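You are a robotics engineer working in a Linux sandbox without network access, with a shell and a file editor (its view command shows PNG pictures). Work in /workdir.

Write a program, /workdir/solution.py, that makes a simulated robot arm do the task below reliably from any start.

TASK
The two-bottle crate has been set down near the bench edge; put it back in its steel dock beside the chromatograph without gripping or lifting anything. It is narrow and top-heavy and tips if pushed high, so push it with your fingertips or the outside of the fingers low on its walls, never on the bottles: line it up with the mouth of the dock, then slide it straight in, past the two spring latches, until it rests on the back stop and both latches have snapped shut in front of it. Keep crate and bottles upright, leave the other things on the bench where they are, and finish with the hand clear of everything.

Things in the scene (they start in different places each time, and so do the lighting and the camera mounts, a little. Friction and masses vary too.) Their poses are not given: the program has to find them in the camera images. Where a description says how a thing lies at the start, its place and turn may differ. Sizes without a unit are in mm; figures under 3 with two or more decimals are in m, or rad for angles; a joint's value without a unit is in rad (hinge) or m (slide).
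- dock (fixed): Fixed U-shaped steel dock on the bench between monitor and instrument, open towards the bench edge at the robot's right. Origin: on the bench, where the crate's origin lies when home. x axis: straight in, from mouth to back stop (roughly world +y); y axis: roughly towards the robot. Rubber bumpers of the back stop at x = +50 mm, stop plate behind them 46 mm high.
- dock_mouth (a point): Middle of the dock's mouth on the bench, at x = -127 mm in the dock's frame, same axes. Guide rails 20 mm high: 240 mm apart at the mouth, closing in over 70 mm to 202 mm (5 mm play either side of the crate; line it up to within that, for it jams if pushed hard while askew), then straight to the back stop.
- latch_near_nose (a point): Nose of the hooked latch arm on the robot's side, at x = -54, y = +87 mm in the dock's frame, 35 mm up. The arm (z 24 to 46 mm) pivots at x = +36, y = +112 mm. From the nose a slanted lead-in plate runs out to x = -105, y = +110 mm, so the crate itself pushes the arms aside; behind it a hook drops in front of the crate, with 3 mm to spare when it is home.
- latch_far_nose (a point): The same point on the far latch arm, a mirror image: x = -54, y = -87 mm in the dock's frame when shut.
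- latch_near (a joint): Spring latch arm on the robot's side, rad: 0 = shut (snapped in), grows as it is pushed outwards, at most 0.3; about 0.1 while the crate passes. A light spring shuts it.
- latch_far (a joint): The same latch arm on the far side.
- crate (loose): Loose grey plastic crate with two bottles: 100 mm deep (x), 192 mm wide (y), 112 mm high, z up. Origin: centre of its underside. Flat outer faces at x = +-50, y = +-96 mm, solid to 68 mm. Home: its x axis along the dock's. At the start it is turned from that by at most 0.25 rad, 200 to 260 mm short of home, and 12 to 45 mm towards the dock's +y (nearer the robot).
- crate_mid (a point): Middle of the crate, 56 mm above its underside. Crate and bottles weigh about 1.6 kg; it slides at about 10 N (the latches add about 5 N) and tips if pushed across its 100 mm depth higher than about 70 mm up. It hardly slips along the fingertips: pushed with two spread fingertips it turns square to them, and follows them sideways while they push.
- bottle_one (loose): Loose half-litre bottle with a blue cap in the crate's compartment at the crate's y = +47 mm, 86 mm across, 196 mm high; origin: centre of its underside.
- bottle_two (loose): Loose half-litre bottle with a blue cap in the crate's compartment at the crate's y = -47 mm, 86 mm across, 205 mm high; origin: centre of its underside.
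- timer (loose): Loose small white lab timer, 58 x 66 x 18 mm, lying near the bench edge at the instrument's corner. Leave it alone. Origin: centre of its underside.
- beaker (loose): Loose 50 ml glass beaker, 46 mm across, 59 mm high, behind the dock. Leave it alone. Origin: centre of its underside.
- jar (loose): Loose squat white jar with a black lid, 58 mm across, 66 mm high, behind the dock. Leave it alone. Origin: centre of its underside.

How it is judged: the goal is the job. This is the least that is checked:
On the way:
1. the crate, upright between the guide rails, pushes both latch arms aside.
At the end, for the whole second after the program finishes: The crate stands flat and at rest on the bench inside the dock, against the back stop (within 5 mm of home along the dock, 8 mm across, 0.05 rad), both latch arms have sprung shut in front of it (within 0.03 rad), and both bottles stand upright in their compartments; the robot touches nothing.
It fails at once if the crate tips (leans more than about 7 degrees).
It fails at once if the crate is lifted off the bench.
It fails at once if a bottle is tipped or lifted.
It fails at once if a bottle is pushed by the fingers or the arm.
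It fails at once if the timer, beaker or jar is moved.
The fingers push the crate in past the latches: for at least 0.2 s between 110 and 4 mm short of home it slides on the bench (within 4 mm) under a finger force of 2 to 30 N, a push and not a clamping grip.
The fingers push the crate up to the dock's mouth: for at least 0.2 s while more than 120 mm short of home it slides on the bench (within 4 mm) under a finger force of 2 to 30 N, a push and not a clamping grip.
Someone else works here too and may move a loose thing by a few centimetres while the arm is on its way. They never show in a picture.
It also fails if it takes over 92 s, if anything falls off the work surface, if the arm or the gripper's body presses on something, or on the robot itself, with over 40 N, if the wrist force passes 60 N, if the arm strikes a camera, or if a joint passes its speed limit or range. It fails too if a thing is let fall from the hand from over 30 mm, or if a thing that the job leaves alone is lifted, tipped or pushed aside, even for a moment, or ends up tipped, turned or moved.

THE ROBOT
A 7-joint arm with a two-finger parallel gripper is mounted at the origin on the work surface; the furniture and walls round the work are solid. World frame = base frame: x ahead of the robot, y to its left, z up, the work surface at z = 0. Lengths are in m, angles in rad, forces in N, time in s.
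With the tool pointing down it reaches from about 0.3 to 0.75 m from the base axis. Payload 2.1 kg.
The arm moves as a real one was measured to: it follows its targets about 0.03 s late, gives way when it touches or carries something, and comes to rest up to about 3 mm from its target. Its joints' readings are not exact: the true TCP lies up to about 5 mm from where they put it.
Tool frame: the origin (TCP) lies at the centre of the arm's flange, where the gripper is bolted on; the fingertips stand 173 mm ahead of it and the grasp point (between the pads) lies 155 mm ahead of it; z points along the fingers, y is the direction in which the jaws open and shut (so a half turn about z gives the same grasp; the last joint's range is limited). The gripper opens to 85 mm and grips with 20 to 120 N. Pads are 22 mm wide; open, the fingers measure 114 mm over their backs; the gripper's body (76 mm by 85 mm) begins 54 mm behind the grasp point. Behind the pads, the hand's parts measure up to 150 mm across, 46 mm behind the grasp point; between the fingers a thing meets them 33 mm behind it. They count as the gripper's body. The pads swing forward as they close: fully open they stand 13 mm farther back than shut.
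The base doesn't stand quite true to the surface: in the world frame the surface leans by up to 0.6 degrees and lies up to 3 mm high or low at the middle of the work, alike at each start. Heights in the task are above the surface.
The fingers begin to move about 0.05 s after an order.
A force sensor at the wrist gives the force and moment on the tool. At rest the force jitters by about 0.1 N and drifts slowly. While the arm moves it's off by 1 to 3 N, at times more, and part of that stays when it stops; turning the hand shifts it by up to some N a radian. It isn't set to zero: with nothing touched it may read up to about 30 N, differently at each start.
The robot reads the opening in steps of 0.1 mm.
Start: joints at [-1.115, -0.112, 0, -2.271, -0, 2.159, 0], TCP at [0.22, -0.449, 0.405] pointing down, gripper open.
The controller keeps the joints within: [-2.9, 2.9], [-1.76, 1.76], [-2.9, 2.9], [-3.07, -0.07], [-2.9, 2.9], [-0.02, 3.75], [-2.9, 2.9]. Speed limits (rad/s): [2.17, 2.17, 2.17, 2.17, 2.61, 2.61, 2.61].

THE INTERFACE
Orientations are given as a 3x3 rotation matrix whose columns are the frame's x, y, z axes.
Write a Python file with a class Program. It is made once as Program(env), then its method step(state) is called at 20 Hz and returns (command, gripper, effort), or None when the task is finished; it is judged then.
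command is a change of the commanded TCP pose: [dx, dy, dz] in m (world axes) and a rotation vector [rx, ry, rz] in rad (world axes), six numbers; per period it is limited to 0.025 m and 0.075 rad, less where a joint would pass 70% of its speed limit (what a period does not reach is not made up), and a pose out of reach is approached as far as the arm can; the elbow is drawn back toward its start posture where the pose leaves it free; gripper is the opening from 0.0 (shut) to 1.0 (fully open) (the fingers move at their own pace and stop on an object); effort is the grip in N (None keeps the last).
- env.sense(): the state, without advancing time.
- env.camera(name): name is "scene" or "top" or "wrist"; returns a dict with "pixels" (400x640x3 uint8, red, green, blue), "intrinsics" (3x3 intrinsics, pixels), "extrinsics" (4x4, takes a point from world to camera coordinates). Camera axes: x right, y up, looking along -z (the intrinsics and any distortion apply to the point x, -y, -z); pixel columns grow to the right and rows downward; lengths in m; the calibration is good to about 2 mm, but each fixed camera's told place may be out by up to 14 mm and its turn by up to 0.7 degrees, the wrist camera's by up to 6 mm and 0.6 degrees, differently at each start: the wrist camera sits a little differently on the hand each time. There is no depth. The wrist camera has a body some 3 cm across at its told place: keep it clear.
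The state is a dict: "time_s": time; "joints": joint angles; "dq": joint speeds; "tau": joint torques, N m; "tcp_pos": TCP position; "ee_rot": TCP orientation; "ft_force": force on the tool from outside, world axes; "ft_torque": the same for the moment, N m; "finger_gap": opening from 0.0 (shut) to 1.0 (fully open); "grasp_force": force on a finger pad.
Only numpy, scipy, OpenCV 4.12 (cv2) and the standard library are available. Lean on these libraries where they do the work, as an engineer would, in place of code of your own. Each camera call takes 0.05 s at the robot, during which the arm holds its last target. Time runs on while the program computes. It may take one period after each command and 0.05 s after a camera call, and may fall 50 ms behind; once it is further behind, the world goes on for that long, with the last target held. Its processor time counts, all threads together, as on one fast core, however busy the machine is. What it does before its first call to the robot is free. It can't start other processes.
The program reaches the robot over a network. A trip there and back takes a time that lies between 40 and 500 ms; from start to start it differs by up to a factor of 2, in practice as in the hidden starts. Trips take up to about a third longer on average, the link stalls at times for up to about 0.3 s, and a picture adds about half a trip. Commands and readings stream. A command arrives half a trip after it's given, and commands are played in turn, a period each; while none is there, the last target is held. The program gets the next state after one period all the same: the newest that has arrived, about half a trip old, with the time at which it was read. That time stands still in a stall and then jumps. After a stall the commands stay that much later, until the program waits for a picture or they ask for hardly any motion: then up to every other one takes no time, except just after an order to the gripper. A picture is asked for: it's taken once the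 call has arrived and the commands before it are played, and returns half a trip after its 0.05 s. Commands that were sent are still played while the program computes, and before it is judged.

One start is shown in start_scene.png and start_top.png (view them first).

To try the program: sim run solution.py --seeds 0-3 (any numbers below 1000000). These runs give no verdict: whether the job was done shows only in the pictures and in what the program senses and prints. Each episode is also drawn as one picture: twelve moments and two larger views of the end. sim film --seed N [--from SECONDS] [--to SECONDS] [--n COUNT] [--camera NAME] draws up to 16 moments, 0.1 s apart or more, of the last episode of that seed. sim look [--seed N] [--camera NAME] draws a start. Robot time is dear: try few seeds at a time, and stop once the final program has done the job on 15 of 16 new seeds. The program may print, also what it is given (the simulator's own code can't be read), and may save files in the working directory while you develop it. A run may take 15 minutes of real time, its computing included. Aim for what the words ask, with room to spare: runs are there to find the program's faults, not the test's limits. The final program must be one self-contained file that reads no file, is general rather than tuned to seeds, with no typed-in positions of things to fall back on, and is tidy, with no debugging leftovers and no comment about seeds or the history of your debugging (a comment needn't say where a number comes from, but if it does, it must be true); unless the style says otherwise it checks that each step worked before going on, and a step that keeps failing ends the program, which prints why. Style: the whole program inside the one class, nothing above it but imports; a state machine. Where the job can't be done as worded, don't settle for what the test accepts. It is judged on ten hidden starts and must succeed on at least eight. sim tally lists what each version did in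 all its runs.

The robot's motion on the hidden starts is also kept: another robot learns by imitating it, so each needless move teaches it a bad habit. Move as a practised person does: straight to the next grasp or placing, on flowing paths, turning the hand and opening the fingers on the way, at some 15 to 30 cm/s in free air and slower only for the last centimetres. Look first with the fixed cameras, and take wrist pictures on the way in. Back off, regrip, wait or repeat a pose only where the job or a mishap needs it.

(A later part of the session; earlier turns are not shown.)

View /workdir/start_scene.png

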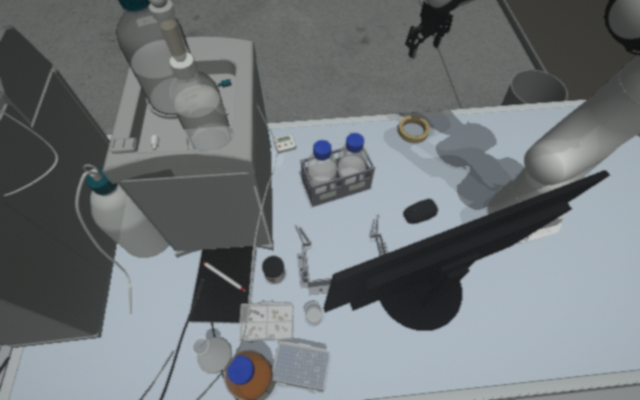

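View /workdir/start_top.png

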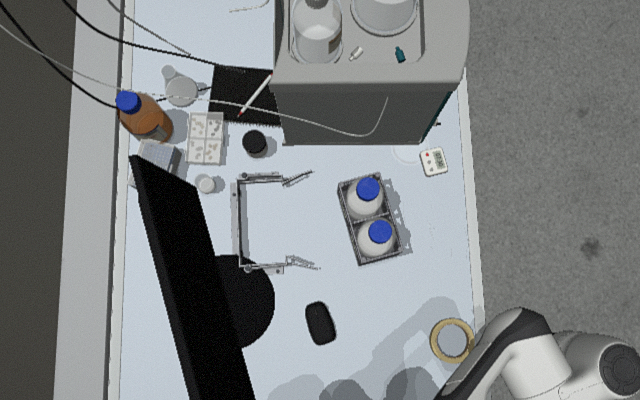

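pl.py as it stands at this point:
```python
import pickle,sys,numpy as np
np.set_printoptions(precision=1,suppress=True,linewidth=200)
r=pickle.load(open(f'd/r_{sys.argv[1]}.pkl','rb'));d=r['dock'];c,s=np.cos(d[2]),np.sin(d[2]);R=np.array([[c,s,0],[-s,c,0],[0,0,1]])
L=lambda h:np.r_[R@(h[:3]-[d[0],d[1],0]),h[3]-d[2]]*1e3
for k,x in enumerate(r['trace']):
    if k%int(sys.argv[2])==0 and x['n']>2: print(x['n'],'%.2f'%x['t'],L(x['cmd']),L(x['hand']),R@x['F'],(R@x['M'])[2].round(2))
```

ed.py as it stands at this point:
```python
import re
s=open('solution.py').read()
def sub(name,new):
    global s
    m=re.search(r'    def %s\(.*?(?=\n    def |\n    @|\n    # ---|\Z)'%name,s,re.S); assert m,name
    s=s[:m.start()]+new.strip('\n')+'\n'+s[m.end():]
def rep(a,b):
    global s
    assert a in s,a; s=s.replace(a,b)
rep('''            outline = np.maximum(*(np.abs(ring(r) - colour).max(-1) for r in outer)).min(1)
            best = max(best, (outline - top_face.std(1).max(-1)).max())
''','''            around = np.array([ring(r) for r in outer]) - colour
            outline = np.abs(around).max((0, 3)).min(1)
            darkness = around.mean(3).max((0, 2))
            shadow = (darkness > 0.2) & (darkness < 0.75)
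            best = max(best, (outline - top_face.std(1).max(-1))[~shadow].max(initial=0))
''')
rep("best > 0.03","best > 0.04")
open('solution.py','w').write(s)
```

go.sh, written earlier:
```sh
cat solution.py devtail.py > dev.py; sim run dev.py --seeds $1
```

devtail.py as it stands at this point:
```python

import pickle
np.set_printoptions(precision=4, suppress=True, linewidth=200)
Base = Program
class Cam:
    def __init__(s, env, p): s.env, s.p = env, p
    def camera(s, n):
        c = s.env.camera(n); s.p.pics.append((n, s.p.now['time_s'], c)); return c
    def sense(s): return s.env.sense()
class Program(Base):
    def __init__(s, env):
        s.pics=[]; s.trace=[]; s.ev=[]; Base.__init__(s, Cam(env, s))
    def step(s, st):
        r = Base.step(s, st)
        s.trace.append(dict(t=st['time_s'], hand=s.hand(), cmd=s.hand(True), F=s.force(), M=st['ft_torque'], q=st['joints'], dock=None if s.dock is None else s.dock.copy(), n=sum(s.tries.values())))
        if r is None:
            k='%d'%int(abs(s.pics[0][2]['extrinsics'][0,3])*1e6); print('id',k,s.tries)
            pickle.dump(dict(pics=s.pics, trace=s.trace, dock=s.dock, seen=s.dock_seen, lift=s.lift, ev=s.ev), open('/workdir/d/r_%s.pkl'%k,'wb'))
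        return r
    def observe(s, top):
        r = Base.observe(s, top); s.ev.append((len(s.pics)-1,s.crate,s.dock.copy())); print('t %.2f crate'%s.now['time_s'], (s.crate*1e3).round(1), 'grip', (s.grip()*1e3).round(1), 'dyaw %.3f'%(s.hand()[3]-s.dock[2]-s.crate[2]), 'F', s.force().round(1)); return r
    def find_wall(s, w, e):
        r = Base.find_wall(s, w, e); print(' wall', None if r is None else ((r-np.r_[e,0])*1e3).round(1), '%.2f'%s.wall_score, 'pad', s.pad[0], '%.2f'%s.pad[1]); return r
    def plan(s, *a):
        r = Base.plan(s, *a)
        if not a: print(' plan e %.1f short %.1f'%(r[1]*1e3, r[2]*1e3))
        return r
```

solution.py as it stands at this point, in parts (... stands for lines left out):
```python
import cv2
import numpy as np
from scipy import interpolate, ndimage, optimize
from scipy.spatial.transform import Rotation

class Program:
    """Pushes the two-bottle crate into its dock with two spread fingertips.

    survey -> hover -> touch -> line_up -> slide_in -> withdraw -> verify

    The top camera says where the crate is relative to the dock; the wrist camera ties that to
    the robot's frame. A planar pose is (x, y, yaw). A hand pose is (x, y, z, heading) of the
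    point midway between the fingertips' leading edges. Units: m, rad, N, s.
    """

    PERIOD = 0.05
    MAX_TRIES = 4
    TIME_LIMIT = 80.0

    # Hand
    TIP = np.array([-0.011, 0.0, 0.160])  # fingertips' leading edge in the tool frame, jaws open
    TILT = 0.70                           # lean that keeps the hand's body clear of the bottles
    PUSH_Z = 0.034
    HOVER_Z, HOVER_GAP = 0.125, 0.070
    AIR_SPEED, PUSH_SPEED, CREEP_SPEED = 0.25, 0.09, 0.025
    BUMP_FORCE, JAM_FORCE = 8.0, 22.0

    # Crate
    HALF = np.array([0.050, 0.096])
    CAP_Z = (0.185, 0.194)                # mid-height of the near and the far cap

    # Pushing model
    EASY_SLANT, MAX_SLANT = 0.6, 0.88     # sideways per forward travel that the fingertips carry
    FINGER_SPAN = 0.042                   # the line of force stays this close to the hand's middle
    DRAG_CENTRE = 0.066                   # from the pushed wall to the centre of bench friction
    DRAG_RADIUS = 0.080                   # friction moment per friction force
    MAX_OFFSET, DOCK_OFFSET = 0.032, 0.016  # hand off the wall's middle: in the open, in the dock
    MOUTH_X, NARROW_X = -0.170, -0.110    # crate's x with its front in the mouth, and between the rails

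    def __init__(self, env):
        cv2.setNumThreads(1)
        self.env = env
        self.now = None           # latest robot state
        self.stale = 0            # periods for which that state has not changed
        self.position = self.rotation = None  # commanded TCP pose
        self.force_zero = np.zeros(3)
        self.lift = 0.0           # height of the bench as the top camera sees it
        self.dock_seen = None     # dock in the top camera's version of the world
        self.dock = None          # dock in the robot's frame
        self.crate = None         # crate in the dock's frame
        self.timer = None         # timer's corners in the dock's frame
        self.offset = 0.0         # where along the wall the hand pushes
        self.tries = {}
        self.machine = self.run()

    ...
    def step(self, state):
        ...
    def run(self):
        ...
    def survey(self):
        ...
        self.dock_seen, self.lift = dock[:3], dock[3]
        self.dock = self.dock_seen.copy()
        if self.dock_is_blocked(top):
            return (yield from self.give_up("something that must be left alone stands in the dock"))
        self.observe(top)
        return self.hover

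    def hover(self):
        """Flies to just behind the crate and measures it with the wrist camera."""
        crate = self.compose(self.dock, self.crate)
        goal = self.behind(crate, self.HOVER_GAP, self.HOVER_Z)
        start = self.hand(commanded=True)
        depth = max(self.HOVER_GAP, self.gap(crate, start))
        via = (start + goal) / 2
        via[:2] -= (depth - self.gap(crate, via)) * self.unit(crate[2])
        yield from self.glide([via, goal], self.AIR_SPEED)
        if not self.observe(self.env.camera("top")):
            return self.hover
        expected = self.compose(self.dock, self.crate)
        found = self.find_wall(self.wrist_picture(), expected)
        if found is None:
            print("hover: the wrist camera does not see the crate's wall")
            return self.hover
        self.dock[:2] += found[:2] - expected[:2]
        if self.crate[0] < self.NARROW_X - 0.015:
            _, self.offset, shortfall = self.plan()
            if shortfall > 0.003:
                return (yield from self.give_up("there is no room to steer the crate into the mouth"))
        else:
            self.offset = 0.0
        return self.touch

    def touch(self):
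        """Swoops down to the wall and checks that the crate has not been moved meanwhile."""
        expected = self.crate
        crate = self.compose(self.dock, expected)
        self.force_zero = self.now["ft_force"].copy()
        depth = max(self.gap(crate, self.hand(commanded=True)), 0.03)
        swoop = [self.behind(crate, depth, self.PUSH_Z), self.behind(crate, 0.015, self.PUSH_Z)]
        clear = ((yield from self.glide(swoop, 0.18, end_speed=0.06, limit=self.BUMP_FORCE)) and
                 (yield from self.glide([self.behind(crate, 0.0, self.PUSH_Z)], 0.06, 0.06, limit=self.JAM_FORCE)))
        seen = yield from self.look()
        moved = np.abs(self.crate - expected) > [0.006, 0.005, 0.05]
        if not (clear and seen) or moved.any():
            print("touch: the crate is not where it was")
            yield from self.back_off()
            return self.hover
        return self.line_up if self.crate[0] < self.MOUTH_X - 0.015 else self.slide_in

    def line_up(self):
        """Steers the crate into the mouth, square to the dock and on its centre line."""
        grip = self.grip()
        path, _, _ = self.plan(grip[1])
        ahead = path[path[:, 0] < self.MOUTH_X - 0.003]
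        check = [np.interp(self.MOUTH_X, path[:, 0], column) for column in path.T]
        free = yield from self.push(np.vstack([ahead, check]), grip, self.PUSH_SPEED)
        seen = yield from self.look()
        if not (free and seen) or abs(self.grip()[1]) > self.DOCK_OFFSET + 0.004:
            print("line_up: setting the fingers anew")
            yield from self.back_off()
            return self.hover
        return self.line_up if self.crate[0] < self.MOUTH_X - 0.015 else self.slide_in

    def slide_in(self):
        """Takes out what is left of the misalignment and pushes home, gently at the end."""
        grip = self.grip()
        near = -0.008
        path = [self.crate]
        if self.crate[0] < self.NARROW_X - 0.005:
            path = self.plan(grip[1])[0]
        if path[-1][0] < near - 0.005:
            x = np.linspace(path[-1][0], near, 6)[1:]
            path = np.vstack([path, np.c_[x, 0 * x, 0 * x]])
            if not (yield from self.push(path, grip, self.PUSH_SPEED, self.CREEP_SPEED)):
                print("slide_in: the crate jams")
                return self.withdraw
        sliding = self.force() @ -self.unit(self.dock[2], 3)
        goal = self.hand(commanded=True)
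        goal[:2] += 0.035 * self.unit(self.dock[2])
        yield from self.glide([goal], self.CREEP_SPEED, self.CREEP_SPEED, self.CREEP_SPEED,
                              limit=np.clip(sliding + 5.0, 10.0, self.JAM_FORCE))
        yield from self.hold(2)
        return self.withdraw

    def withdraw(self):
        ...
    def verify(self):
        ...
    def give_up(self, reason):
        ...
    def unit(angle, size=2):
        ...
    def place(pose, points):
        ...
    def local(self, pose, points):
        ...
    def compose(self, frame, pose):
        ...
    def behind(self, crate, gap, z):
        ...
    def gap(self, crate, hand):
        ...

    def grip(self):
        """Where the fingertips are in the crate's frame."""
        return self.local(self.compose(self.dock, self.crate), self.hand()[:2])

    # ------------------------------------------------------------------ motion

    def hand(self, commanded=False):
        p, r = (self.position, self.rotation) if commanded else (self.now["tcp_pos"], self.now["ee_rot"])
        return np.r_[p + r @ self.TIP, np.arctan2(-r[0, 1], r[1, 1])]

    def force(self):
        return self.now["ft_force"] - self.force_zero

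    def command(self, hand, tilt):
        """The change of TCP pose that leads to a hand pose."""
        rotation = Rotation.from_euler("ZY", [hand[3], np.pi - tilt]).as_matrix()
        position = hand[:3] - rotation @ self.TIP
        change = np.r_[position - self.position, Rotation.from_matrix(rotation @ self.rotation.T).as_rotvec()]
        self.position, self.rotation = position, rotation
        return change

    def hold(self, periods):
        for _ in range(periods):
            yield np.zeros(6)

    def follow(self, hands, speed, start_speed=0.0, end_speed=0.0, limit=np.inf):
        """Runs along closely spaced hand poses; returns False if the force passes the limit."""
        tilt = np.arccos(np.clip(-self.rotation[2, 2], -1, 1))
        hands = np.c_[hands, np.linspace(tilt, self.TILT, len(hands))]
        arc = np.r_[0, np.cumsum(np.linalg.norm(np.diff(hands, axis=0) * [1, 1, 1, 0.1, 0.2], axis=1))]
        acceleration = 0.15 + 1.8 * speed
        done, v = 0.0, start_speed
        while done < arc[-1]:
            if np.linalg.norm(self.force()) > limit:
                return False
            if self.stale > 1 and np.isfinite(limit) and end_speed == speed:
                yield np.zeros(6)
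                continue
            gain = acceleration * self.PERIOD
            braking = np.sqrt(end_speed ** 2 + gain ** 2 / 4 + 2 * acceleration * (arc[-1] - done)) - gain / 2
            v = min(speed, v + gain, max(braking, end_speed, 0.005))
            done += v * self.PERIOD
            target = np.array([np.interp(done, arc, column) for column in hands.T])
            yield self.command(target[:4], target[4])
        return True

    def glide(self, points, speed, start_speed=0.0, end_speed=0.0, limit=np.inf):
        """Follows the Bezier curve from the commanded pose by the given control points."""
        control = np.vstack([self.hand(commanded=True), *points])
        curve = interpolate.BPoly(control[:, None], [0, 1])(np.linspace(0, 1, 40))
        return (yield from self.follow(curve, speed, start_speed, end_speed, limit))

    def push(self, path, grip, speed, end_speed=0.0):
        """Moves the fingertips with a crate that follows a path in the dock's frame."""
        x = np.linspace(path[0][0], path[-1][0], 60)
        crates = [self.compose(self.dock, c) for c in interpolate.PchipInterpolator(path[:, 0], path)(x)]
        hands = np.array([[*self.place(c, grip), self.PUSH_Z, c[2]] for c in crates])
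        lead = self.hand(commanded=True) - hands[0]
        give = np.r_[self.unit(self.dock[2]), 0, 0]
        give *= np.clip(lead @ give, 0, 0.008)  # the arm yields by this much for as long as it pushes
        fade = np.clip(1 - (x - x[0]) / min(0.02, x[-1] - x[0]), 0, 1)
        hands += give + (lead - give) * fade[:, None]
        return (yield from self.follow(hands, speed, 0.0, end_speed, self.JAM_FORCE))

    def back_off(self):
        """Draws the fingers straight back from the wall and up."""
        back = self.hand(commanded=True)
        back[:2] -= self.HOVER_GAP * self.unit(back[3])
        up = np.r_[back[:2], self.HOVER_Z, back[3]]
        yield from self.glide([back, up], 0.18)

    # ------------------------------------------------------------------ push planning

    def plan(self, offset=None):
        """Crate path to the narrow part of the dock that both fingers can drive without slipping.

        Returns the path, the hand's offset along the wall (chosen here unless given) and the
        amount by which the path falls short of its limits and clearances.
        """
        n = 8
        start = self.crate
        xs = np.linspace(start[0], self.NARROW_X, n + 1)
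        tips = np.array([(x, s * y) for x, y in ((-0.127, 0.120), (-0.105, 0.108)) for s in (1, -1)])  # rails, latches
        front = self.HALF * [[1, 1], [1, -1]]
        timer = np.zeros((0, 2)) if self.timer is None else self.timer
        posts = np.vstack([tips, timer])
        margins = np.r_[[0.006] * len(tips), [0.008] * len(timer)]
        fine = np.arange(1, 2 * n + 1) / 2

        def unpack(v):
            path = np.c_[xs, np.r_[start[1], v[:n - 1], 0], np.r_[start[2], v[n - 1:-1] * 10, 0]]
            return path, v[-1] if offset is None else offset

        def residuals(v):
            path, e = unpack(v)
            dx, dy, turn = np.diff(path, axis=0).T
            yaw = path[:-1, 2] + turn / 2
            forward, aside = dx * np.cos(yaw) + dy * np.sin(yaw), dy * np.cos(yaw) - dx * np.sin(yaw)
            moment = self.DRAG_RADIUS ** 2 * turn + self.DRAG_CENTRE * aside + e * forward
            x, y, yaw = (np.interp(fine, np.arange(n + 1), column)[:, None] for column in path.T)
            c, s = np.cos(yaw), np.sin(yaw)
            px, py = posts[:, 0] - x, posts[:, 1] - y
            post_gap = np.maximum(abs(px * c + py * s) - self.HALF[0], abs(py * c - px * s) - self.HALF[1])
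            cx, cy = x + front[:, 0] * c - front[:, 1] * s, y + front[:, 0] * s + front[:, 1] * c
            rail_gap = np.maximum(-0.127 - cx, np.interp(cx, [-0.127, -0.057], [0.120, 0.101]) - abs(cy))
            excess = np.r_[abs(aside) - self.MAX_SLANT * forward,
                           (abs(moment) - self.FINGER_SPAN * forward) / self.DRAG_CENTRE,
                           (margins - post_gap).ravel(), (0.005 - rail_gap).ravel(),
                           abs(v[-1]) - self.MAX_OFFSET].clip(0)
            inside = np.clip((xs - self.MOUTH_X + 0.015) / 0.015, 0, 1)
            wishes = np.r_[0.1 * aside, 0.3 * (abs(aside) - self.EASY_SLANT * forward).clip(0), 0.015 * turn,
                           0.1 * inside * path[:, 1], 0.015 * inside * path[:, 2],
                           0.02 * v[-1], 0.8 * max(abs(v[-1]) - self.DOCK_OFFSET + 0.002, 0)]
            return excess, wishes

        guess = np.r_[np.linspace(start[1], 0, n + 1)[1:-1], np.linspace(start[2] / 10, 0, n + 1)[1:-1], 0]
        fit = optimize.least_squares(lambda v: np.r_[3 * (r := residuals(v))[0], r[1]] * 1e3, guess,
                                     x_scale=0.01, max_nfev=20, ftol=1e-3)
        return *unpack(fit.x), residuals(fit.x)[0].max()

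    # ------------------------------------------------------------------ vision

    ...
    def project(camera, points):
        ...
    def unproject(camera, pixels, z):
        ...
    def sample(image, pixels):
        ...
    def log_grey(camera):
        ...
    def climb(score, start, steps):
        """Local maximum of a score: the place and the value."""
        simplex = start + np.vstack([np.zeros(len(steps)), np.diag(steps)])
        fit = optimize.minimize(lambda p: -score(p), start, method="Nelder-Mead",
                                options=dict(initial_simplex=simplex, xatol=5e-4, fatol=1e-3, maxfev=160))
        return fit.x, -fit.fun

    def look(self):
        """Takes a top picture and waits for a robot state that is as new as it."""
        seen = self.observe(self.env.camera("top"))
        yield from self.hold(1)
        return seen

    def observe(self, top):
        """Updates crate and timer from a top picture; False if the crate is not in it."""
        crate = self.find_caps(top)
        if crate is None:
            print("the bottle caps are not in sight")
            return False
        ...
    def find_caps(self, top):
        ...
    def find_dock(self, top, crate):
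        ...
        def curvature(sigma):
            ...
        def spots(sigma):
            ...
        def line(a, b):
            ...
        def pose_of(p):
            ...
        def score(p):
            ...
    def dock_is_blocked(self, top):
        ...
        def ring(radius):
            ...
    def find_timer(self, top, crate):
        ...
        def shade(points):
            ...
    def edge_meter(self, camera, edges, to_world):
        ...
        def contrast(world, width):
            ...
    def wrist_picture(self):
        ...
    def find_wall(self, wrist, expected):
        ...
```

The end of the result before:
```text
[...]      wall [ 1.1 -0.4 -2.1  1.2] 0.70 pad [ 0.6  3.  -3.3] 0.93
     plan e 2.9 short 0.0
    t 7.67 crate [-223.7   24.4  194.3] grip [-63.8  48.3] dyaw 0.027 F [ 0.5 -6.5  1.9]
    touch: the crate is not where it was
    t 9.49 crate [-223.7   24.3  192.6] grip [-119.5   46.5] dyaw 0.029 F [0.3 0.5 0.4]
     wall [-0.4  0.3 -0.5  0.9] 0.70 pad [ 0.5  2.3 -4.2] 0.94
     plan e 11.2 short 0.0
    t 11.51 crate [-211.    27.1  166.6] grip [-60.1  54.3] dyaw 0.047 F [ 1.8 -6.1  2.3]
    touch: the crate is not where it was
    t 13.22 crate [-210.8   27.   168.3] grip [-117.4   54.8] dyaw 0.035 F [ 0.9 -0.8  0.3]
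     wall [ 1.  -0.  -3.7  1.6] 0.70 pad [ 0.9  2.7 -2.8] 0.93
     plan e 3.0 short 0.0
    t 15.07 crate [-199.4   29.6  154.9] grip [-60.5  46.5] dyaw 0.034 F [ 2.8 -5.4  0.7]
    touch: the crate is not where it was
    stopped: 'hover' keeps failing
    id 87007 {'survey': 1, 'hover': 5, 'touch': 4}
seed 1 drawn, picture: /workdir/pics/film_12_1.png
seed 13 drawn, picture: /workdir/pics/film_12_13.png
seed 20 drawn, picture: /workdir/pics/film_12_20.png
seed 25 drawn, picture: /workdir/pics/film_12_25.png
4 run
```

```bash
cd /workdir; python3 -c "
import pickle,numpy as np
np.set_printoptions(precision=3,suppress=True,linewidth=200)
r=pickle.load(open('d/r_87007.pkl','rb'))
for x in r['trace'][:75:3]: print('%.2f'%x['t'],x['cmd'],x['hand'],x['q'].round(2))
print(r['dock'])
"; python3 pl.py 29847 3 | head -50
```

View /workdir/pics/film_12_25.png

```text
0.00 [ 0.216 -0.439  0.244  2.026] [ 0.215 -0.439  0.244  2.027] [-1.11 -0.11  0.   -2.27 -0.    2.16  0.  ]
0.41 [ 0.228 -0.44   0.24   2.021] [ 0.215 -0.439  0.244  2.027] [-1.11 -0.11 -0.   -2.27 -0.    2.16  0.  ]
0.56 [ 0.252 -0.443  0.232  2.011] [ 0.219 -0.439  0.242  2.024] [-1.11 -0.1   0.   -2.26 -0.    2.15  0.01]
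0.68 [ 0.285 -0.446  0.221  1.997] [ 0.233 -0.44   0.237  2.019] [-1.1  -0.05  0.02 -2.22  0.    2.13  0.04]
0.84 [ 0.318 -0.447  0.21   1.983] [ 0.264 -0.443  0.226  2.006] [-1.08  0.05  0.04 -2.11  0.01  2.07  0.09]
1.00 [ 0.352 -0.448  0.199  1.969] [ 0.301 -0.445  0.213  1.991] [-1.05  0.18  0.06 -1.97  0.02  1.99  0.16]
1.16 [ 0.385 -0.446  0.187  1.954] [ 0.335 -0.446  0.202  1.976] [-1.02  0.3   0.07 -1.82  0.03  1.9   0.21]
1.31 [ 0.418 -0.444  0.176  1.94 ] [ 0.368 -0.445  0.191  1.961] [-0.99  0.42  0.08 -1.67  0.05  1.81  0.26]
1.44 [ 0.451 -0.44   0.165  1.925] [ 0.398 -0.444  0.18   1.948] [-0.96  0.54  0.09 -1.52  0.06  1.72  0.3 ]
1.58 [ 0.483 -0.434  0.153  1.91 ] [ 0.429 -0.44   0.169  1.934] [-0.94  0.67  0.1  -1.34  0.08  1.61  0.34]
1.74 [ 0.515 -0.427  0.141  1.895] [ 0.461 -0.436  0.157  1.92 ] [-0.91  0.83  0.11 -1.1   0.1   1.48  0.39]
1.90 [ 0.541 -0.42   0.132  1.883] [ 0.482 -0.434  0.15   1.911] [-0.89  0.99  0.12 -0.86  0.11  1.36  0.43]
2.05 [ 0.556 -0.416  0.126  1.876] [ 0.493 -0.433  0.149  1.908] [-0.87  1.11  0.14 -0.65  0.12  1.26  0.46]
2.20 [ 0.56  -0.415  0.124  1.875] [ 0.509 -0.411  0.137  1.889] [-0.86  1.23  0.19 -0.47  0.1   1.17  0.51]
2.91 [ 0.561 -0.414  0.113  1.875] [ 0.509 -0.411  0.137  1.889] [-0.87  1.24  0.24 -0.47  0.07  1.17  0.53]
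3.08 [ 0.562 -0.412  0.092  1.875] [ 0.51  -0.411  0.133  1.888] [-0.87  1.22  0.24 -0.51  0.07  1.19  0.53]
3.23 [ 0.563 -0.404  0.066  1.875] [ 0.511 -0.41   0.115  1.889] [-0.87  1.21  0.23 -0.58  0.08  1.25  0.52]
3.37 [ 0.56  -0.388  0.045  1.875] [ 0.513 -0.405  0.091  1.89 ] [-0.88  1.19  0.23 -0.67  0.08  1.33  0.51]
3.52 [ 0.555 -0.367  0.035  1.875] [ 0.513 -0.394  0.065  1.89 ] [-0.88  1.14  0.22 -0.83  0.09  1.44  0.51]
3.65 [ 0.551 -0.356  0.034  1.875] [ 0.51  -0.378  0.05   1.891] [-0.88  1.07  0.22 -0.99  0.1   1.53  0.5 ]
3.79 [ 0.548 -0.347  0.034  1.875] [ 0.504 -0.358  0.046  1.892] [-0.88  0.99  0.22 -1.16  0.12  1.61  0.5 ]
3.98 [ 0.547 -0.342  0.034  1.875] [ 0.501 -0.351  0.046  1.886] [-0.88  0.95  0.21 -1.24  0.13  1.66  0.5 ]
4.40 [ 0.547 -0.342  0.034  1.875] [ 0.497 -0.339  0.046  1.888] [-0.87  0.91  0.21 -1.31  0.14  1.69  0.49]
4.53 [ 0.55  -0.353  0.035  1.875] [ 0.497 -0.339  0.046  1.887] [-0.87  0.91  0.21 -1.31  0.14  1.69  0.49]
4.70 [ 0.556 -0.372  0.04   1.875] [ 0.497 -0.342  0.047  1.889] [-0.87  0.92  0.2  -1.29  0.14  1.68  0.49]
[ 0.526 -0.039  1.667]
3 2.68 [-320.    18.7  118.2  160.4] [-320.3   16.8  124.7  161.1] [-0.1  0.3 -0.1] 0.03
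3 2.82 [-319.9   23.8  101.2  160.3] [-320.3   17.1  124.   160.4] [-0.1 -0.   1. ] 0.02
3 2.98 [-317.    31.7   76.3  160.1] [-320.    21.1  110.6  158.4] [ 0.5 -0.5  0.4] 0.02
3 3.10 [-308.1   40.3   52.4  159.9] [-319.5   26.8   91.7  157.9] [-0.3  1.1  1. ] 0.03
3 3.27 [-290.2   47.8   36.8  159.8] [-314.    37.6   60.8  159.7] [-1.1  0.8  0.6] 0.05
3 3.42 [-275.4   51.    34.   159.8] [-300.3   46.    40.4  159.4] [-0.6  0.7 -1.8] 0.09
3 3.58 [-268.5   52.1   34.   159.8] [-281.8   49.6   31.4  161.8] [ 0.8 -0.3 -1.6] 0.03
3 3.73 [-261.3   53.3   34.   159.8] [-272.7   50.9   34.3  162.2] [0.3 0.5 0.2] 0.03
3 3.88 [-259.6   53.6   34.   159.8] [-266.4   52.9   33.9  160.2] [-0.5  0.6 -1.2] 0.04
4 4.28 [-255.5   51.4   34.   152.1] [-260.5   53.3   33.6  159.8] [-0.   0.   0.1] 0.02
4 4.42 [-245.7   45.7   34.   137.4] [-259.5   52.7   33.8  156.2] [-2.7  0.9  0.4] 0.47
4 4.58 [-234.4   38.4   34.   126.2] [-256.7   51.4   33.7  147.4] [-7.   4.3  1.9] 1.08
4 4.73 [-225.2   31.9   34.   121.5] [-243.2   43.8   33.6  133.5] [-5.7  3.5  0.2] 0.81
4 4.88 [-221.8   29.5   34.   120.7] [-231.    35.9   33.7  127.8] [-2.6  2.6  0.4] 0.59
5 5.27 [-220.    28.    34.   121.8] [-225.    31.9   33.8  124.1] [-3.4  2.7 -0.3] 0.7
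5 5.41 [-212.2   22.9   34.   122.8] [-225.    31.9   33.8  124.1] [-3.6  2.7 -0.3] 0.71
5 5.58 [-201.2   16.2   34.   140.4] [-222.6   30.3   33.8  126. ] [-5.4  3.5 -0. ] 0.89
5 5.72 [-190.1   10.3   34.   138.4] [-210.9   23.    33.9  123.8] [-4.5  1.4 -1.3] 0.47
5 5.88 [-181.5   17.3   34.    64.5] [-197.1   13.7   33.9  152.4] [-2.2  1.5  1.1] 0.59
5 6.03 [-168.8   18.8   34.    24.1] [-188.9   10.    33.4  106.9] [-3.6 -1.7  3.7] 0.24
5 6.17 [-155.7   17.3   34.     0.1] [-181.6   17.4   33.8   38.7] [-5.9 -1.3  0.5] -0.37
5 6.30 [-142.2   17.3   34.     0. ] [-170.8   18.7   33.8   11.9] [-5.9  1.   1.1] 0.24
5 6.46 [-128.7   17.3   34.     0. ] [-157.6   16.5   33.8   -3.1] [-8.4  0.3  1.2] 0.05
5 6.62 [-115.2   17.3   34.     0. ] [-140.6   16.5   33.8   -1.2] [-5.5 -0.2  0.9] 0.01
5 6.77 [-101.7   17.3   34.     0. ] [-127.4   16.3   33.8   -1.2] [-6.   0.4  0.4] 0.04
5 6.78 [-88.2  17.3  34.    0. ] [-126.    16.3   33.8   -1.4] [-6.2 -0.8  0.8] 0.01
5 7.08 [-74.7  17.3  34.    0. ] [-106.    16.3   33.8   -1.4] [-7.3  0.1  1.5] 0.09
5 7.22 [-61.7  17.3  34.    0. ] [-96.   16.4  33.9  -3.4] [-6.8  0.1  1.7] -0.01
5 7.38 [-54.4  17.3  34.    0. ] [-78.   16.2  33.9  -0.8] [-6.2 -0.2  2.4] 0.02
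5 7.51 [-50.7  17.3  34.    0. ] [-66.8  16.2  33.9  -1.6] [-5.4  0.2  2.7] 0.02
5 7.67 [-46.9  17.3  34.    0. ] [-58.8  16.2  33.9  -2.2] [-5.2  0.2  2.3] 0.04
5 7.83 [-43.2  17.3  34.    0. ] [-55.2  16.5  33.9  -2.8] [-3.5  0.6  2. ] 0.02
5 7.98 [-39.4  17.3  34.    0. ] [-50.9  16.2  33.9  -1.2] [-8.9  1.2  3.2] 0.5
5 8.11 [-36.9  17.3  34.    0. ] [-50.7  16.2  33.9  -2. ] [-10.4   0.8   3.1] 0.54
6 8.28 [-40.5  17.3  34.1   0. ] [-50.3  16.2  33.9  -2.5] [-15.9   1.6   4.6] 0.87
6 8.42 [-54.6  17.3  35.7   0. ] [-50.1  16.1  34.   -2.3] [-17.9   1.2   4.9] 1.01
6 8.57 [-77.   17.3  44.9  -0. ] [-50.7  16.   34.1  -3.6] [-9.6 -0.9  2.8] 0.39
6 8.72 [-94.7  17.3  64.9   0. ] [-53.3  17.2  34.9  -4.3] [2.2 0.1 0.2] 0.12
6 8.87 [-103.7   17.3   90.3    0. ] [-76.1  15.8  41.   -7.3] [-0.7  0.9 -1.3] 0.06
6 9.03 [-106.5   17.3  112.1    0. ] [-99.5  15.7  65.   -6.4] [-0.3 -0.2 -0.9] 0.09
6 9.16 [-106.9   17.3  123.4    0. ] [-104.3   14.7   88.6   -3.7] [-0.8 -0.4  0.1] 0.06
7 9.32 [-106.9   17.3  125.     0. ] [-106.9   15.   113.5   -3.3] [-0.9  0.4  0.5] 0.07
```

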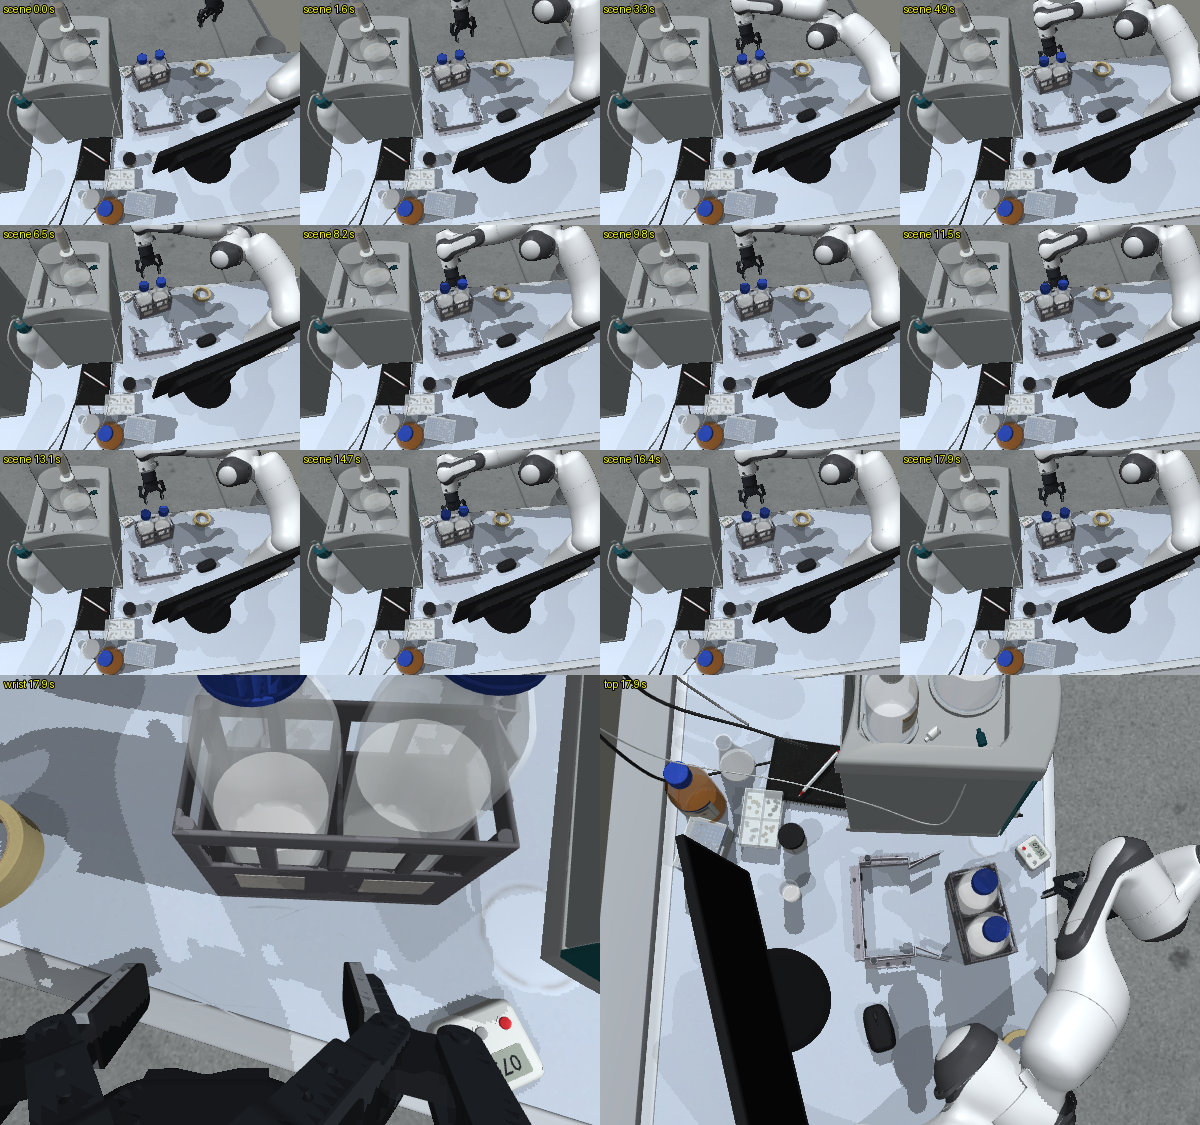

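```bash
cd /workdir; cat > k.py <<'E'
import numpy as np,pickle
from scipy.spatial.transform import Rotation as Ro
np.set_printoptions(precision=3,suppress=True,linewidth=200)
def fk(q):
    T=np.eye(4);out=[]
    for a,d,al,t in zip([0,0,0,.0825,-.0825,0,.088,0],[.333,0,.316,0,.384,0,0,.107],np.array([0,-1,1,1,-1,1,1,0])*np.pi/2,[*q,0]):
        c,s,ca,sa=np.cos(t),np.sin(t),np.cos(al),np.sin(al)
        T=T@np.array([[c,-s,0,a],[s*ca,c*ca,-sa,-d*sa],[s*sa,c*sa,ca,d*ca],[0,0,0,1]]);out.append(T)
    return out
def D(p,z):
    F=p-.107*z-[0,0,.333];a=F@z;return np.hypot(a,np.linalg.norm(F-a*z)-.088)
r=pickle.load(open('d/r_87007.pkl','rb'))
for x in r['trace'][24:66:4]:
    T=fk(x['q']);print(x['q'][3].round(2),np.linalg.norm(T[5][:3,3]-[0,0,.333]).round(4),D(T[7][:3,3],T[7][:3,2]).round(4),np.arccos(-T[7][2,2]).round(2),T[7][:3,3]+T[7][:3,:3]@[-.011,0,.16]-x['hand'][:3])
def Dh(x,y,z,h,t,roll=0,gap=0):
    R=Ro.from_euler('ZXY',[h,-roll,np.pi-t]).as_matrix();tip=np.array([x-(.05+gap)*np.cos(h),y-(.05+gap)*np.sin(h),z]);return D(tip-R@[-.011,0,.16],R[:,2])
for n,c in dict(s16=(.536,-.342,1.775),s25=(.537,-.29,1.84),s12=(.52,-.28,1.72),s3=(.478,-.34,1.385),s26=(.495,-.33,1.39),s29=(.483,-.313,1.59),worst=(.55,-.335,1.93),w2=(.52,-.34,1.8)).items():
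    print(n,'t.7',np.array([Dh(c[0],c[1],.034,c[2],.7,r,g) for r in(0,.15,.25) for g in (0,.025)]),'t.6',np.array([Dh(c[0],c[1],.034,c[2],.6,r,g) for r in(0,.15,.25) for g in (0,.025)]),'hover',np.array([Dh(c[0],c[1],.125,c[2],.6,r,.06) for r in(0,.25,.4)]))
E
python3 k.py
```

```text
-1.52 0.6229 0.6228 0.36 [-0. -0. -0.]
-1.25 0.665 0.6649 0.45 [-0. -0.  0.]
-0.94 0.6998 0.6997 0.52 [ 0. -0. -0.]
-0.65 0.7163 0.7163 0.55 [ 0. -0. -0.]
-0.47 0.7194 0.7193 0.6 [ 0.  0. -0.]
-0.48 0.7193 0.7193 0.6 [ 0.  0. -0.]
-0.58 0.7182 0.7182 0.6 [ 0. -0. -0.]
-0.71 0.714 0.714 0.6 [ 0.  0. -0.]
-0.96 0.6978 0.6977 0.6 [ 0.  0. -0.]
-1.16 0.6773 0.6772 0.6 [ 0. -0. -0.]
-1.25 0.6656 0.6654 0.59 [-0. -0. -0.]
s16 t.7 [0.742 0.763 0.724 0.745 0.713 0.734] t.6 [0.72  0.741 0.701 0.722 0.689 0.71 ] hover [0.771 0.739 0.723]
s25 t.7 [0.716 0.737 0.698 0.719 0.687 0.709] t.6 [0.694 0.715 0.675 0.696 0.663 0.685] hover [0.745 0.713 0.697]
s12 t.7 [0.679 0.698 0.659 0.679 0.647 0.667] t.6 [0.658 0.678 0.637 0.657 0.624 0.644] hover [0.706 0.67  0.652]
s3 t.7 [0.639 0.656 0.616 0.633 0.601 0.619] t.6 [0.622 0.638 0.596 0.613 0.581 0.598] hover [0.662 0.62  0.598]
s26 t.7 [0.642 0.659 0.618 0.636 0.604 0.621] t.6 [0.625 0.642 0.599 0.616 0.584 0.601] hover [0.664 0.622 0.599]
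s29 t.7 [0.656 0.676 0.636 0.656 0.623 0.643] t.6 [0.637 0.656 0.614 0.634 0.601 0.62 ] hover [0.683 0.646 0.627]
worst t.7 [0.767 0.789 0.752 0.774 0.743 0.766] t.6 [0.744 0.766 0.728 0.75  0.718 0.741] hover [0.798 0.771 0.758]
w2 t.7 [0.732 0.754 0.715 0.737 0.705 0.727] t.6 [0.711 0.732 0.692 0.713 0.681 0.703] hover [0.762 0.732 0.717]
```

```bash
cd /workdir; cat ed1.py > ed.py; cat >> ed.py <<'E'
rep('''A hand pose is (x, y, z, heading) of the
    point midway between the fingertips' leading edges.''','''A hand pose is (x, y, z, heading, tilt, roll) of
    the point midway between the fingertips' leading edges.''')
rep('''    TILT = 0.70                           # lean that keeps the hand's body clear of the bottles
    PUSH_Z = 0.034
''','''    TILT = 0.62                           # backward lean that keeps the hand's body off the crate
    MAX_ROLL = 0.30                       # sideways lean towards the robot, for a crate far out
    REACH = 0.703                         # shoulder to wrist; the arm is straight at 0.719
    PUSH_Z = 0.032
''')
rep("0.032, 0.016  #","0.032, 0.022  #");rep("self.DOCK_OFFSET + 0.002","self.DOCK_OFFSET + 0.006");rep("self.DOCK_OFFSET + 0.004:","self.DOCK_OFFSET:")
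rep('''        self.offset = 0.0         # where along the wall the hand pushes
''','''        self.bench = 0.0          # height of the bench in the robot's frame
        self.offset = 0.0         # where along the wall the hand pushes
        self.roll = 0.0
''')
sub('hover','''
    def hover(self):
        """Flies to just behind the crate and measures it with the wrist camera."""
        crate = self.compose(self.dock, self.crate)
        self.choose_stance(crate)
        goal = self.within_reach(self.behind(crate, self.HOVER_GAP, self.HOVER_Z))
        start = self.hand(commanded=True)
        via = (start + goal) / 2
        via[:2] -= max(self.HOVER_GAP - self.gap(crate, via), 0) * self.unit(crate[2])
        yield from self.glide([via, goal], self.AIR_SPEED)
        if not self.look():
            return self.hover
        expected = self.compose(self.dock, self.crate)
        found = self.find_wall(self.wrist_picture(), expected)
        self.resync()
        if found is None:
            print("hover: the wrist camera does not see the crate's wall")
            return self.hover
        self.dock[:2] += found[:2] - expected[:2]
        self.bench = np.clip(found[3], -0.008, 0.008)
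        if not self.choose_stance(self.compose(self.dock, self.crate)):
            return (yield from self.give_up("there is no room to steer the crate into the mouth"))
        return self.touch
''')
rep('''        swoop = [self.behind(crate, depth, self.PUSH_Z), self.behind(crate, 0.015, self.PUSH_Z)]
''','''        swoop = [self.behind(crate, depth), self.behind(crate, 0.012)]
''')
rep("self.behind(crate, 0.0, self.PUSH_Z)","self.behind(crate, 0.0)")
s=s.replace("yield from self.look()","self.look()")
sub('look','''
    def look(self):
        """Takes a top picture and a robot state that is as new as it."""
        top = self.env.camera("top")
        self.now = self.env.sense()
        return self.observe(top)
''')
sub('behind','''
    def behind(self, crate, gap, z=None):
        """Hand pose facing the crate's rear wall, at pushing height unless told otherwise."""
        return self.stance(self.place(crate, [-self.HALF[0] - gap, self.offset]), crate[2], z)

    def stance(self, xy, heading, z=None):
        low = self.PUSH_Z + 0.03 * self.roll
        return np.r_[xy, self.bench + (low if z is None else z), heading, self.TILT, self.roll]
''')
sub('hand','''
    def hand(self, commanded=False):
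        p, r = (self.position, self.rotation) if commanded else (self.now["tcp_pos"], self.now["ee_rot"])
        heading, roll, tilt = Rotation.from_matrix(r * [-1, 1, -1]).as_euler("ZXY")
        return np.r_[p + r @ self.TIP, heading, -tilt, -roll]

    def tcp(self, hands):
        """TCP position and orientation for one hand pose or several."""
        rotation = Rotation.from_euler("ZXY", hands[..., [3, 5, 4]] * [1, -1, -1]).as_matrix() * [-1, 1, -1]
        return hands[..., :3] - rotation @ self.TIP, rotation

    def stretch(self, hands):
        """Distance from the arm's shoulder to its wrist."""
        position, rotation = self.tcp(hands)
        axis = rotation[..., 2]
        span = position - 0.107 * axis - [0, 0, 0.333]
        along = (span * axis).sum(-1)
        return np.hypot(along, np.sqrt((span ** 2).sum(-1) - along ** 2) - 0.088)

    def within_reach(self, hands):
        """Shifts hand poses sideways, towards the robot, as far as the arm's reach demands."""
        hands = hands.copy()
        for _ in range(8):
            excess = np.maximum(self.stretch(hands) - self.REACH, 0)
            hands[..., 0] -= excess * np.sin(hands[..., 3])
            hands[..., 1] += excess * np.cos(hands[..., 3])
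        return hands

    def resync(self):
        """At rest in free air: forgets any commanded motion that the controller has cut off."""
        if (np.abs(self.hand() - self.hand(commanded=True)) > np.repeat([0.005, 0.02], 3)).any():
            self.position, self.rotation = self.now["tcp_pos"].copy(), self.now["ee_rot"].copy()
''')
sub('command','''
    def command(self, hand):
        """The change of TCP pose that leads to a hand pose."""
        position, rotation = self.tcp(hand)
        change = np.r_[position - self.position, Rotation.from_matrix(rotation @ self.rotation.T).as_rotvec()]
        self.position, self.rotation = position, rotation
        return change
''')
rep('''        tilt = np.arccos(np.clip(-self.rotation[2, 2], -1, 1))
        hands = np.c_[hands, np.linspace(tilt, self.TILT, len(hands))]
        arc = np.r_[0, np.cumsum(np.linalg.norm(np.diff(hands, axis=0) * [1, 1, 1, 0.1, 0.2], axis=1))]
''','''        elbow = 2 * np.arccos(np.minimum(self.stretch(hands) / 0.7194, 1))
        travel = np.linalg.norm(np.diff(hands, axis=0) * [1, 1, 1, 0.1, 0.2, 0.2], axis=1)
        arc = np.r_[0, np.cumsum(np.maximum(travel, np.abs(np.diff(elbow)) * speed / self.ELBOW_SPEED))]
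''')
rep('''            target = np.array([np.interp(done, arc, column) for column in hands.T])
            yield self.command(target[:4], target[4])
''','''            yield self.command(np.array([np.interp(done, arc, column) for column in hands.T]))
''')
rep("    BUMP_FORCE,","    ELBOW_SPEED = 1.1\n    BUMP_FORCE,")
rep("self.follow(curve, speed","self.follow(self.within_reach(curve), speed")
rep("np.array([[*self.place(c, grip), self.PUSH_Z, c[2]] for c in crates])","np.array([self.stance(self.place(c, grip), c[2]) for c in crates])")
rep("np.r_[self.unit(self.dock[2]), 0, 0]","np.r_[self.unit(self.dock[2]), np.zeros(4)]")
rep("np.r_[back[:2], self.HOVER_Z, back[3]]","self.stance(back[:2], back[3], self.HOVER_Z)")
rep('''    def plan(self, offset=None):
''','''    def choose_stance(self, crate):
        """Sets the hand's roll and its offset along the wall; False if no push will do."""
        self.offset = 0.0
        for self.roll in np.linspace(0, self.MAX_ROLL, 7):
            if self.stretch(self.behind(crate, 0.03)) < self.REACH:
                break
        least = self.local(crate, self.within_reach(self.behind(crate, 0.005))[:2])[1]
        if self.crate[0] > self.NARROW_X - 0.015:
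            return True
        _, self.offset, shortfall = self.plan(least if least > 0.001 else -self.MAX_OFFSET, self.MAX_OFFSET)
        return shortfall < 0.004

    def plan(self, least_offset, most_offset):
''')
rep("(chosen here unless given)","(chosen within the bounds)")
rep("return path, v[-1] if offset is None else offset","return path, np.clip(v[-1], least_offset, most_offset)")
rep('''(0.005 - rail_gap).ravel(),
                           abs(v[-1]) - self.MAX_OFFSET].clip(0)''','''(0.005 - rail_gap).ravel(), abs(v[-1] - e)].clip(0)''')
rep("0.02 * v[-1], 0.8 * max(abs(v[-1])","0.02 * e, 0.8 * max(abs(e)")
rep("[1:-1], 0]\n","[1:-1],\n                      np.clip(0, least_offset, most_offset)]\n")
s=s.replace("self.plan(grip[1])","self.plan(grip[1], grip[1])")
open('solution.py','w').write(s)
E
python3 ed.py; sed -i "s/if not a: print(' plan e %.1f short %.1f'%(r\[1\]\*1e3, r\[2\]\*1e3))/print(' plan e %.1f short %.1f roll %.2f'%(r[1]*1e3, r[2]*1e3, s.roll))/; s/'F', s.force().round(1))/'F', s.force().round(1), 'err', ((s.hand()-s.hand(True))*1e3).round(), 'q4 %.2f'%s.now['joints'][3])/" devtail.py; sed -i 's/P.plan()/P.plan(-.032,.032)/' t3.py; sh go.sh 25,16,0,26
```

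```text
seed 25: stopped at 10.62 s: the program stopped with an error, or used up its computing time (10.62 s)
  peaks (forces smoothed over 0.04 s; joint_speed as a share of its limit): {'wrist_N': 16.14, 'joint_speed': 0.51}
  printed:
    Traceback (most recent call last):
      File "/workdir/dev.py", line 616, in step
        r = Base.step(s, st)
      File "/workdir/dev.py", line 68, in step
        command = next(self.machine, None)
      File "/workdir/dev.py", line 81, in run
        state = yield from state()
                ^^^^^^^^^^^^^^^^^^
    TypeError: 'NoneType' object is not iterable
    t 0.00 crate [-254.3   17.1  207.3] grip [-39.4 336. ] dyaw 0.152 F [ 0.6 -4.4  0. ] err [0. 0. 0. 0. 0. 0.] q4 -2.27
     plan e 0.0 short 0.0 roll 0.20
    t 2.24 crate [-254.2   17.1  209.8] grip [-120.7   90.3] dyaw -0.002 F [ 0.2 -4.2  0.2] err [ 0. -1. -1.  0. -4. -3.] q4 -0.89
     wall [7.5 3.8 3.5 8.1] 0.57 pad [ 1.1  2.6 -3.1] 0.93
     plan e 0.0 short 0.0 roll 0.25
    t 4.26 crate [-254.3   17.   208.3] grip [-50.3  -0.2] dyaw 0.001 F [0.  0.5 1.2] err [ 0. -0. -0. -1. -3. -5.] q4 -1.18
     plan e -0.2 short 0.0 roll 0.25
    t 5.72 crate [-174.5    6.9   40.1] grip [-48.1  -2. ] dyaw -0.013 F [-0.3 -2.  -0. ] err [-0. -3. -1.  1. -7. -3.] q4 -1.69
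     plan e -2.0 short 0.0 roll 0.25
    t 10.30 crate [-0.1  0.1 -2. ] grip [-103.9   -3. ] dyaw -0.001 F [0.4 0.4 0.4] err [ 1. -0.  0. -3. -1.  2.] q4 -2.03
    done: the crate is home
seed 16: stopped at 10.74 s: the program stopped with an error, or used up its computing time (10.74 s, 0.28 s of it while the program computed)
  peaks (forces smoothed over 0.04 s; joint_speed as a share of its limit): {'wrist_N': 19.89, 'joint_speed': 0.51}
  printed:
    Traceback (most recent call last):
      File "/workdir/dev.py", line 616, in step
        r = Base.step(s, st)
      File "/workdir/dev.py", line 68, in step
        command = next(self.machine, None)
      File "/workdir/dev.py", line 81, in run
        state = yield from state()
                ^^^^^^^^^^^^^^^^^^
    TypeError: 'NoneType' object is not iterable
    t 0.00 crate [-259.4   36.5  102.8] grip [-31.4 324. ] dyaw 0.248 F [ 3.2 -0.7  3.3] err [0. 0. 0. 0. 0. 0.] q4 -2.27
     plan e 0.0 short 0.0 roll 0.30
    t 2.33 crate [-259.5   36.5  103.2] grip [-120.9   94.7] dyaw -0.001 F [ 3.1 -0.4  3.5] err [ 0. -1. -1. -0. -4. -2.] q4 -0.89
     wall [11.7 12.   1.   6.2] 0.48 pad [ 1.3  0.2 -5. ] 0.80
     plan e 0.0 short 0.0 roll 0.30
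    t 4.38 crate [-259.6   36.4  106.7] grip [-50.1  -0.1] dyaw -0.004 F [-0.2 -0.3  0.1] err [ 0. -0. -1. -1. -3. -6.] q4 -1.13
     plan e -0.1 short 0.0 roll 0.30
    t 5.91 crate [-175.     7.7    8.8] grip [-47.7  -0.9] dyaw -0.003 F [-1.  -2.9  0.1] err [-1. -3. -1.  2. -7. -4.] q4 -1.57
     plan e -0.9 short 0.0 roll 0.30
    t 10.50 crate [-0.1 -1.   1.4] grip [-100.8   -0.4] dyaw -0.004 F [ 0.2 -0.2  0. ] err [ 1. -0.  0. -3. -1.  1.] q4 -1.94
    done: the crate is home
seed 0: stopped at 9.95 s: the program stopped with an error, or used up its computing time (9.95 s, 0.17 s of it while the program computed)
  peaks (forces smoothed over 0.04 s; joint_speed as a share of its limit): {'wrist_N': 15.41, 'joint_speed': 0.26}
  printed:
    Traceback (most recent call last):
      File "/workdir/dev.py", line 616, in step
        r = Base.step(s, st)
      File "/workdir/dev.py", line 68, in step
        command = next(self.machine, None)
      File "/workdir/dev.py", line 81, in run
        state = yield from state()
                ^^^^^^^^^^^^^^^^^^
    TypeError: 'NoneType' object is not iterable
    t 0.00 crate [-242.7   23.1 -135.3] grip [-296.9  264.4] dyaw 0.570 F [ 2.9  5.3 -8.9] err [0. 0. 0. 0. 0. 0.] q4 -2.27
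     plan e 0.0 short 0.0 roll 0.00
    t 2.36 crate [-242.7   23.  -134.3] grip [-120.6    0. ] dyaw -0.002 F [ 2.6  5.4 -8.7] err [ 0. -1. -1. -1. -4. -0.] q4 -1.72
     wall [-7.2  4.  13.9  0.6] 0.72 pad [ 1.5 -3.  -4.5] 0.94
     plan e 0.0 short 0.0 roll 0.00
    t 4.13 crate [-242.7   23.2 -134.6] grip [-50.3  -0.5] dyaw 0.002 F [ 0.6 -0.7  0.6] err [ 0. -0. -1.  1. -2. -2.] q4 -1.92
     plan e -0.5 short 0.0 roll 0.00
    t 5.53 crate [-172.9    0.9  -33. ] grip [-49.8   0.6] dyaw 0.007 F [ 1.1 -2.1  0.3] err [ 1. -3. -0. -1. -4. -1.] q4 -1.94
     plan e 0.6 short 0.0 roll 0.00
    t 9.68 crate [-0.7 -3.5 -4.8] grip [-108.7    3.2] dyaw 0.002 F [ 0.3 -0.3  0.3] err [ 0. -1.  0. -3. -1.  2.] q4 -2.13
    done: the crate is home
seed 26: stopped at 9.91 s: the program stopped with an error, or used up its computing time (9.91 s, 0.2 s of it while the program computed)
  peaks (forces smoothed over 0.04 s; joint_speed as a share of its limit): {'wrist_N': 17.54, 'joint_speed': 0.41}
  printed:
    Traceback (most recent call last):
      File "/workdir/dev.py", line 616, in step
        r = Base.step(s, st)
      File "/workdir/dev.py", line 68, in step
        command = next(self.machine, None)
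      File "/workdir/dev.py", line 81, in run
        state = yield from state()
                ^^^^^^^^^^^^^^^^^^
    TypeError: 'NoneType' object is not iterable
    t 0.00 crate [-230.    15.3  -75.1] grip [-162.4  246.8] dyaw 0.639 F [ 3.  -1.7 -2.7] err [0. 0. 0. 0. 0. 0.] q4 -2.27
     plan e 0.0 short 0.0 roll 0.00
    t 2.22 crate [-229.9   15.2  -75.5] grip [-120.9   -0.5] dyaw -0.001 F [ 3.  -1.6 -3.1] err [ 0. -1. -1. -1. -3.  0.] q4 -1.25
     wall [18.8 -3.6  1.8  0.3] 0.78 pad [ 2.4  0.2 -4.2] 0.95
     plan e 0.0 short 0.0 roll 0.00
    t 4.07 crate [-230.    15.3  -74.3] grip [-50.1  -0.4] dyaw -0.000 F [0.1 0.6 0.2] err [ 0. -0. -1.  1. -2. -2.] q4 -1.45
     plan e -0.4 short 0.0 roll 0.00
    t 5.28 crate [-173.2    0.6  -19. ] grip [-49.    0.1] dyaw 0.006 F [-0.2 -1.8  0.6] err [-0. -2. -1. -0. -5. -1.] q4 -1.54
     plan e 0.1 short 0.0 roll 0.00
    t 9.58 crate [-1.9 -3.1 -1.7] grip [-104.4    2.5] dyaw -0.001 F [0.2 0.2 0.3] err [ 0. -0.  0. -2. -1.  2.] q4 -1.85
    done: the crate is home
seed 0 drawn, picture: /workdir/pics/film_16_0.png
seed 16 drawn, picture: /workdir/pics/film_16_16.png
seed 25 drawn, picture: /workdir/pics/film_16_25.png
seed 26 drawn, picture: /workdir/pics/film_16_26.png
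4 run
```

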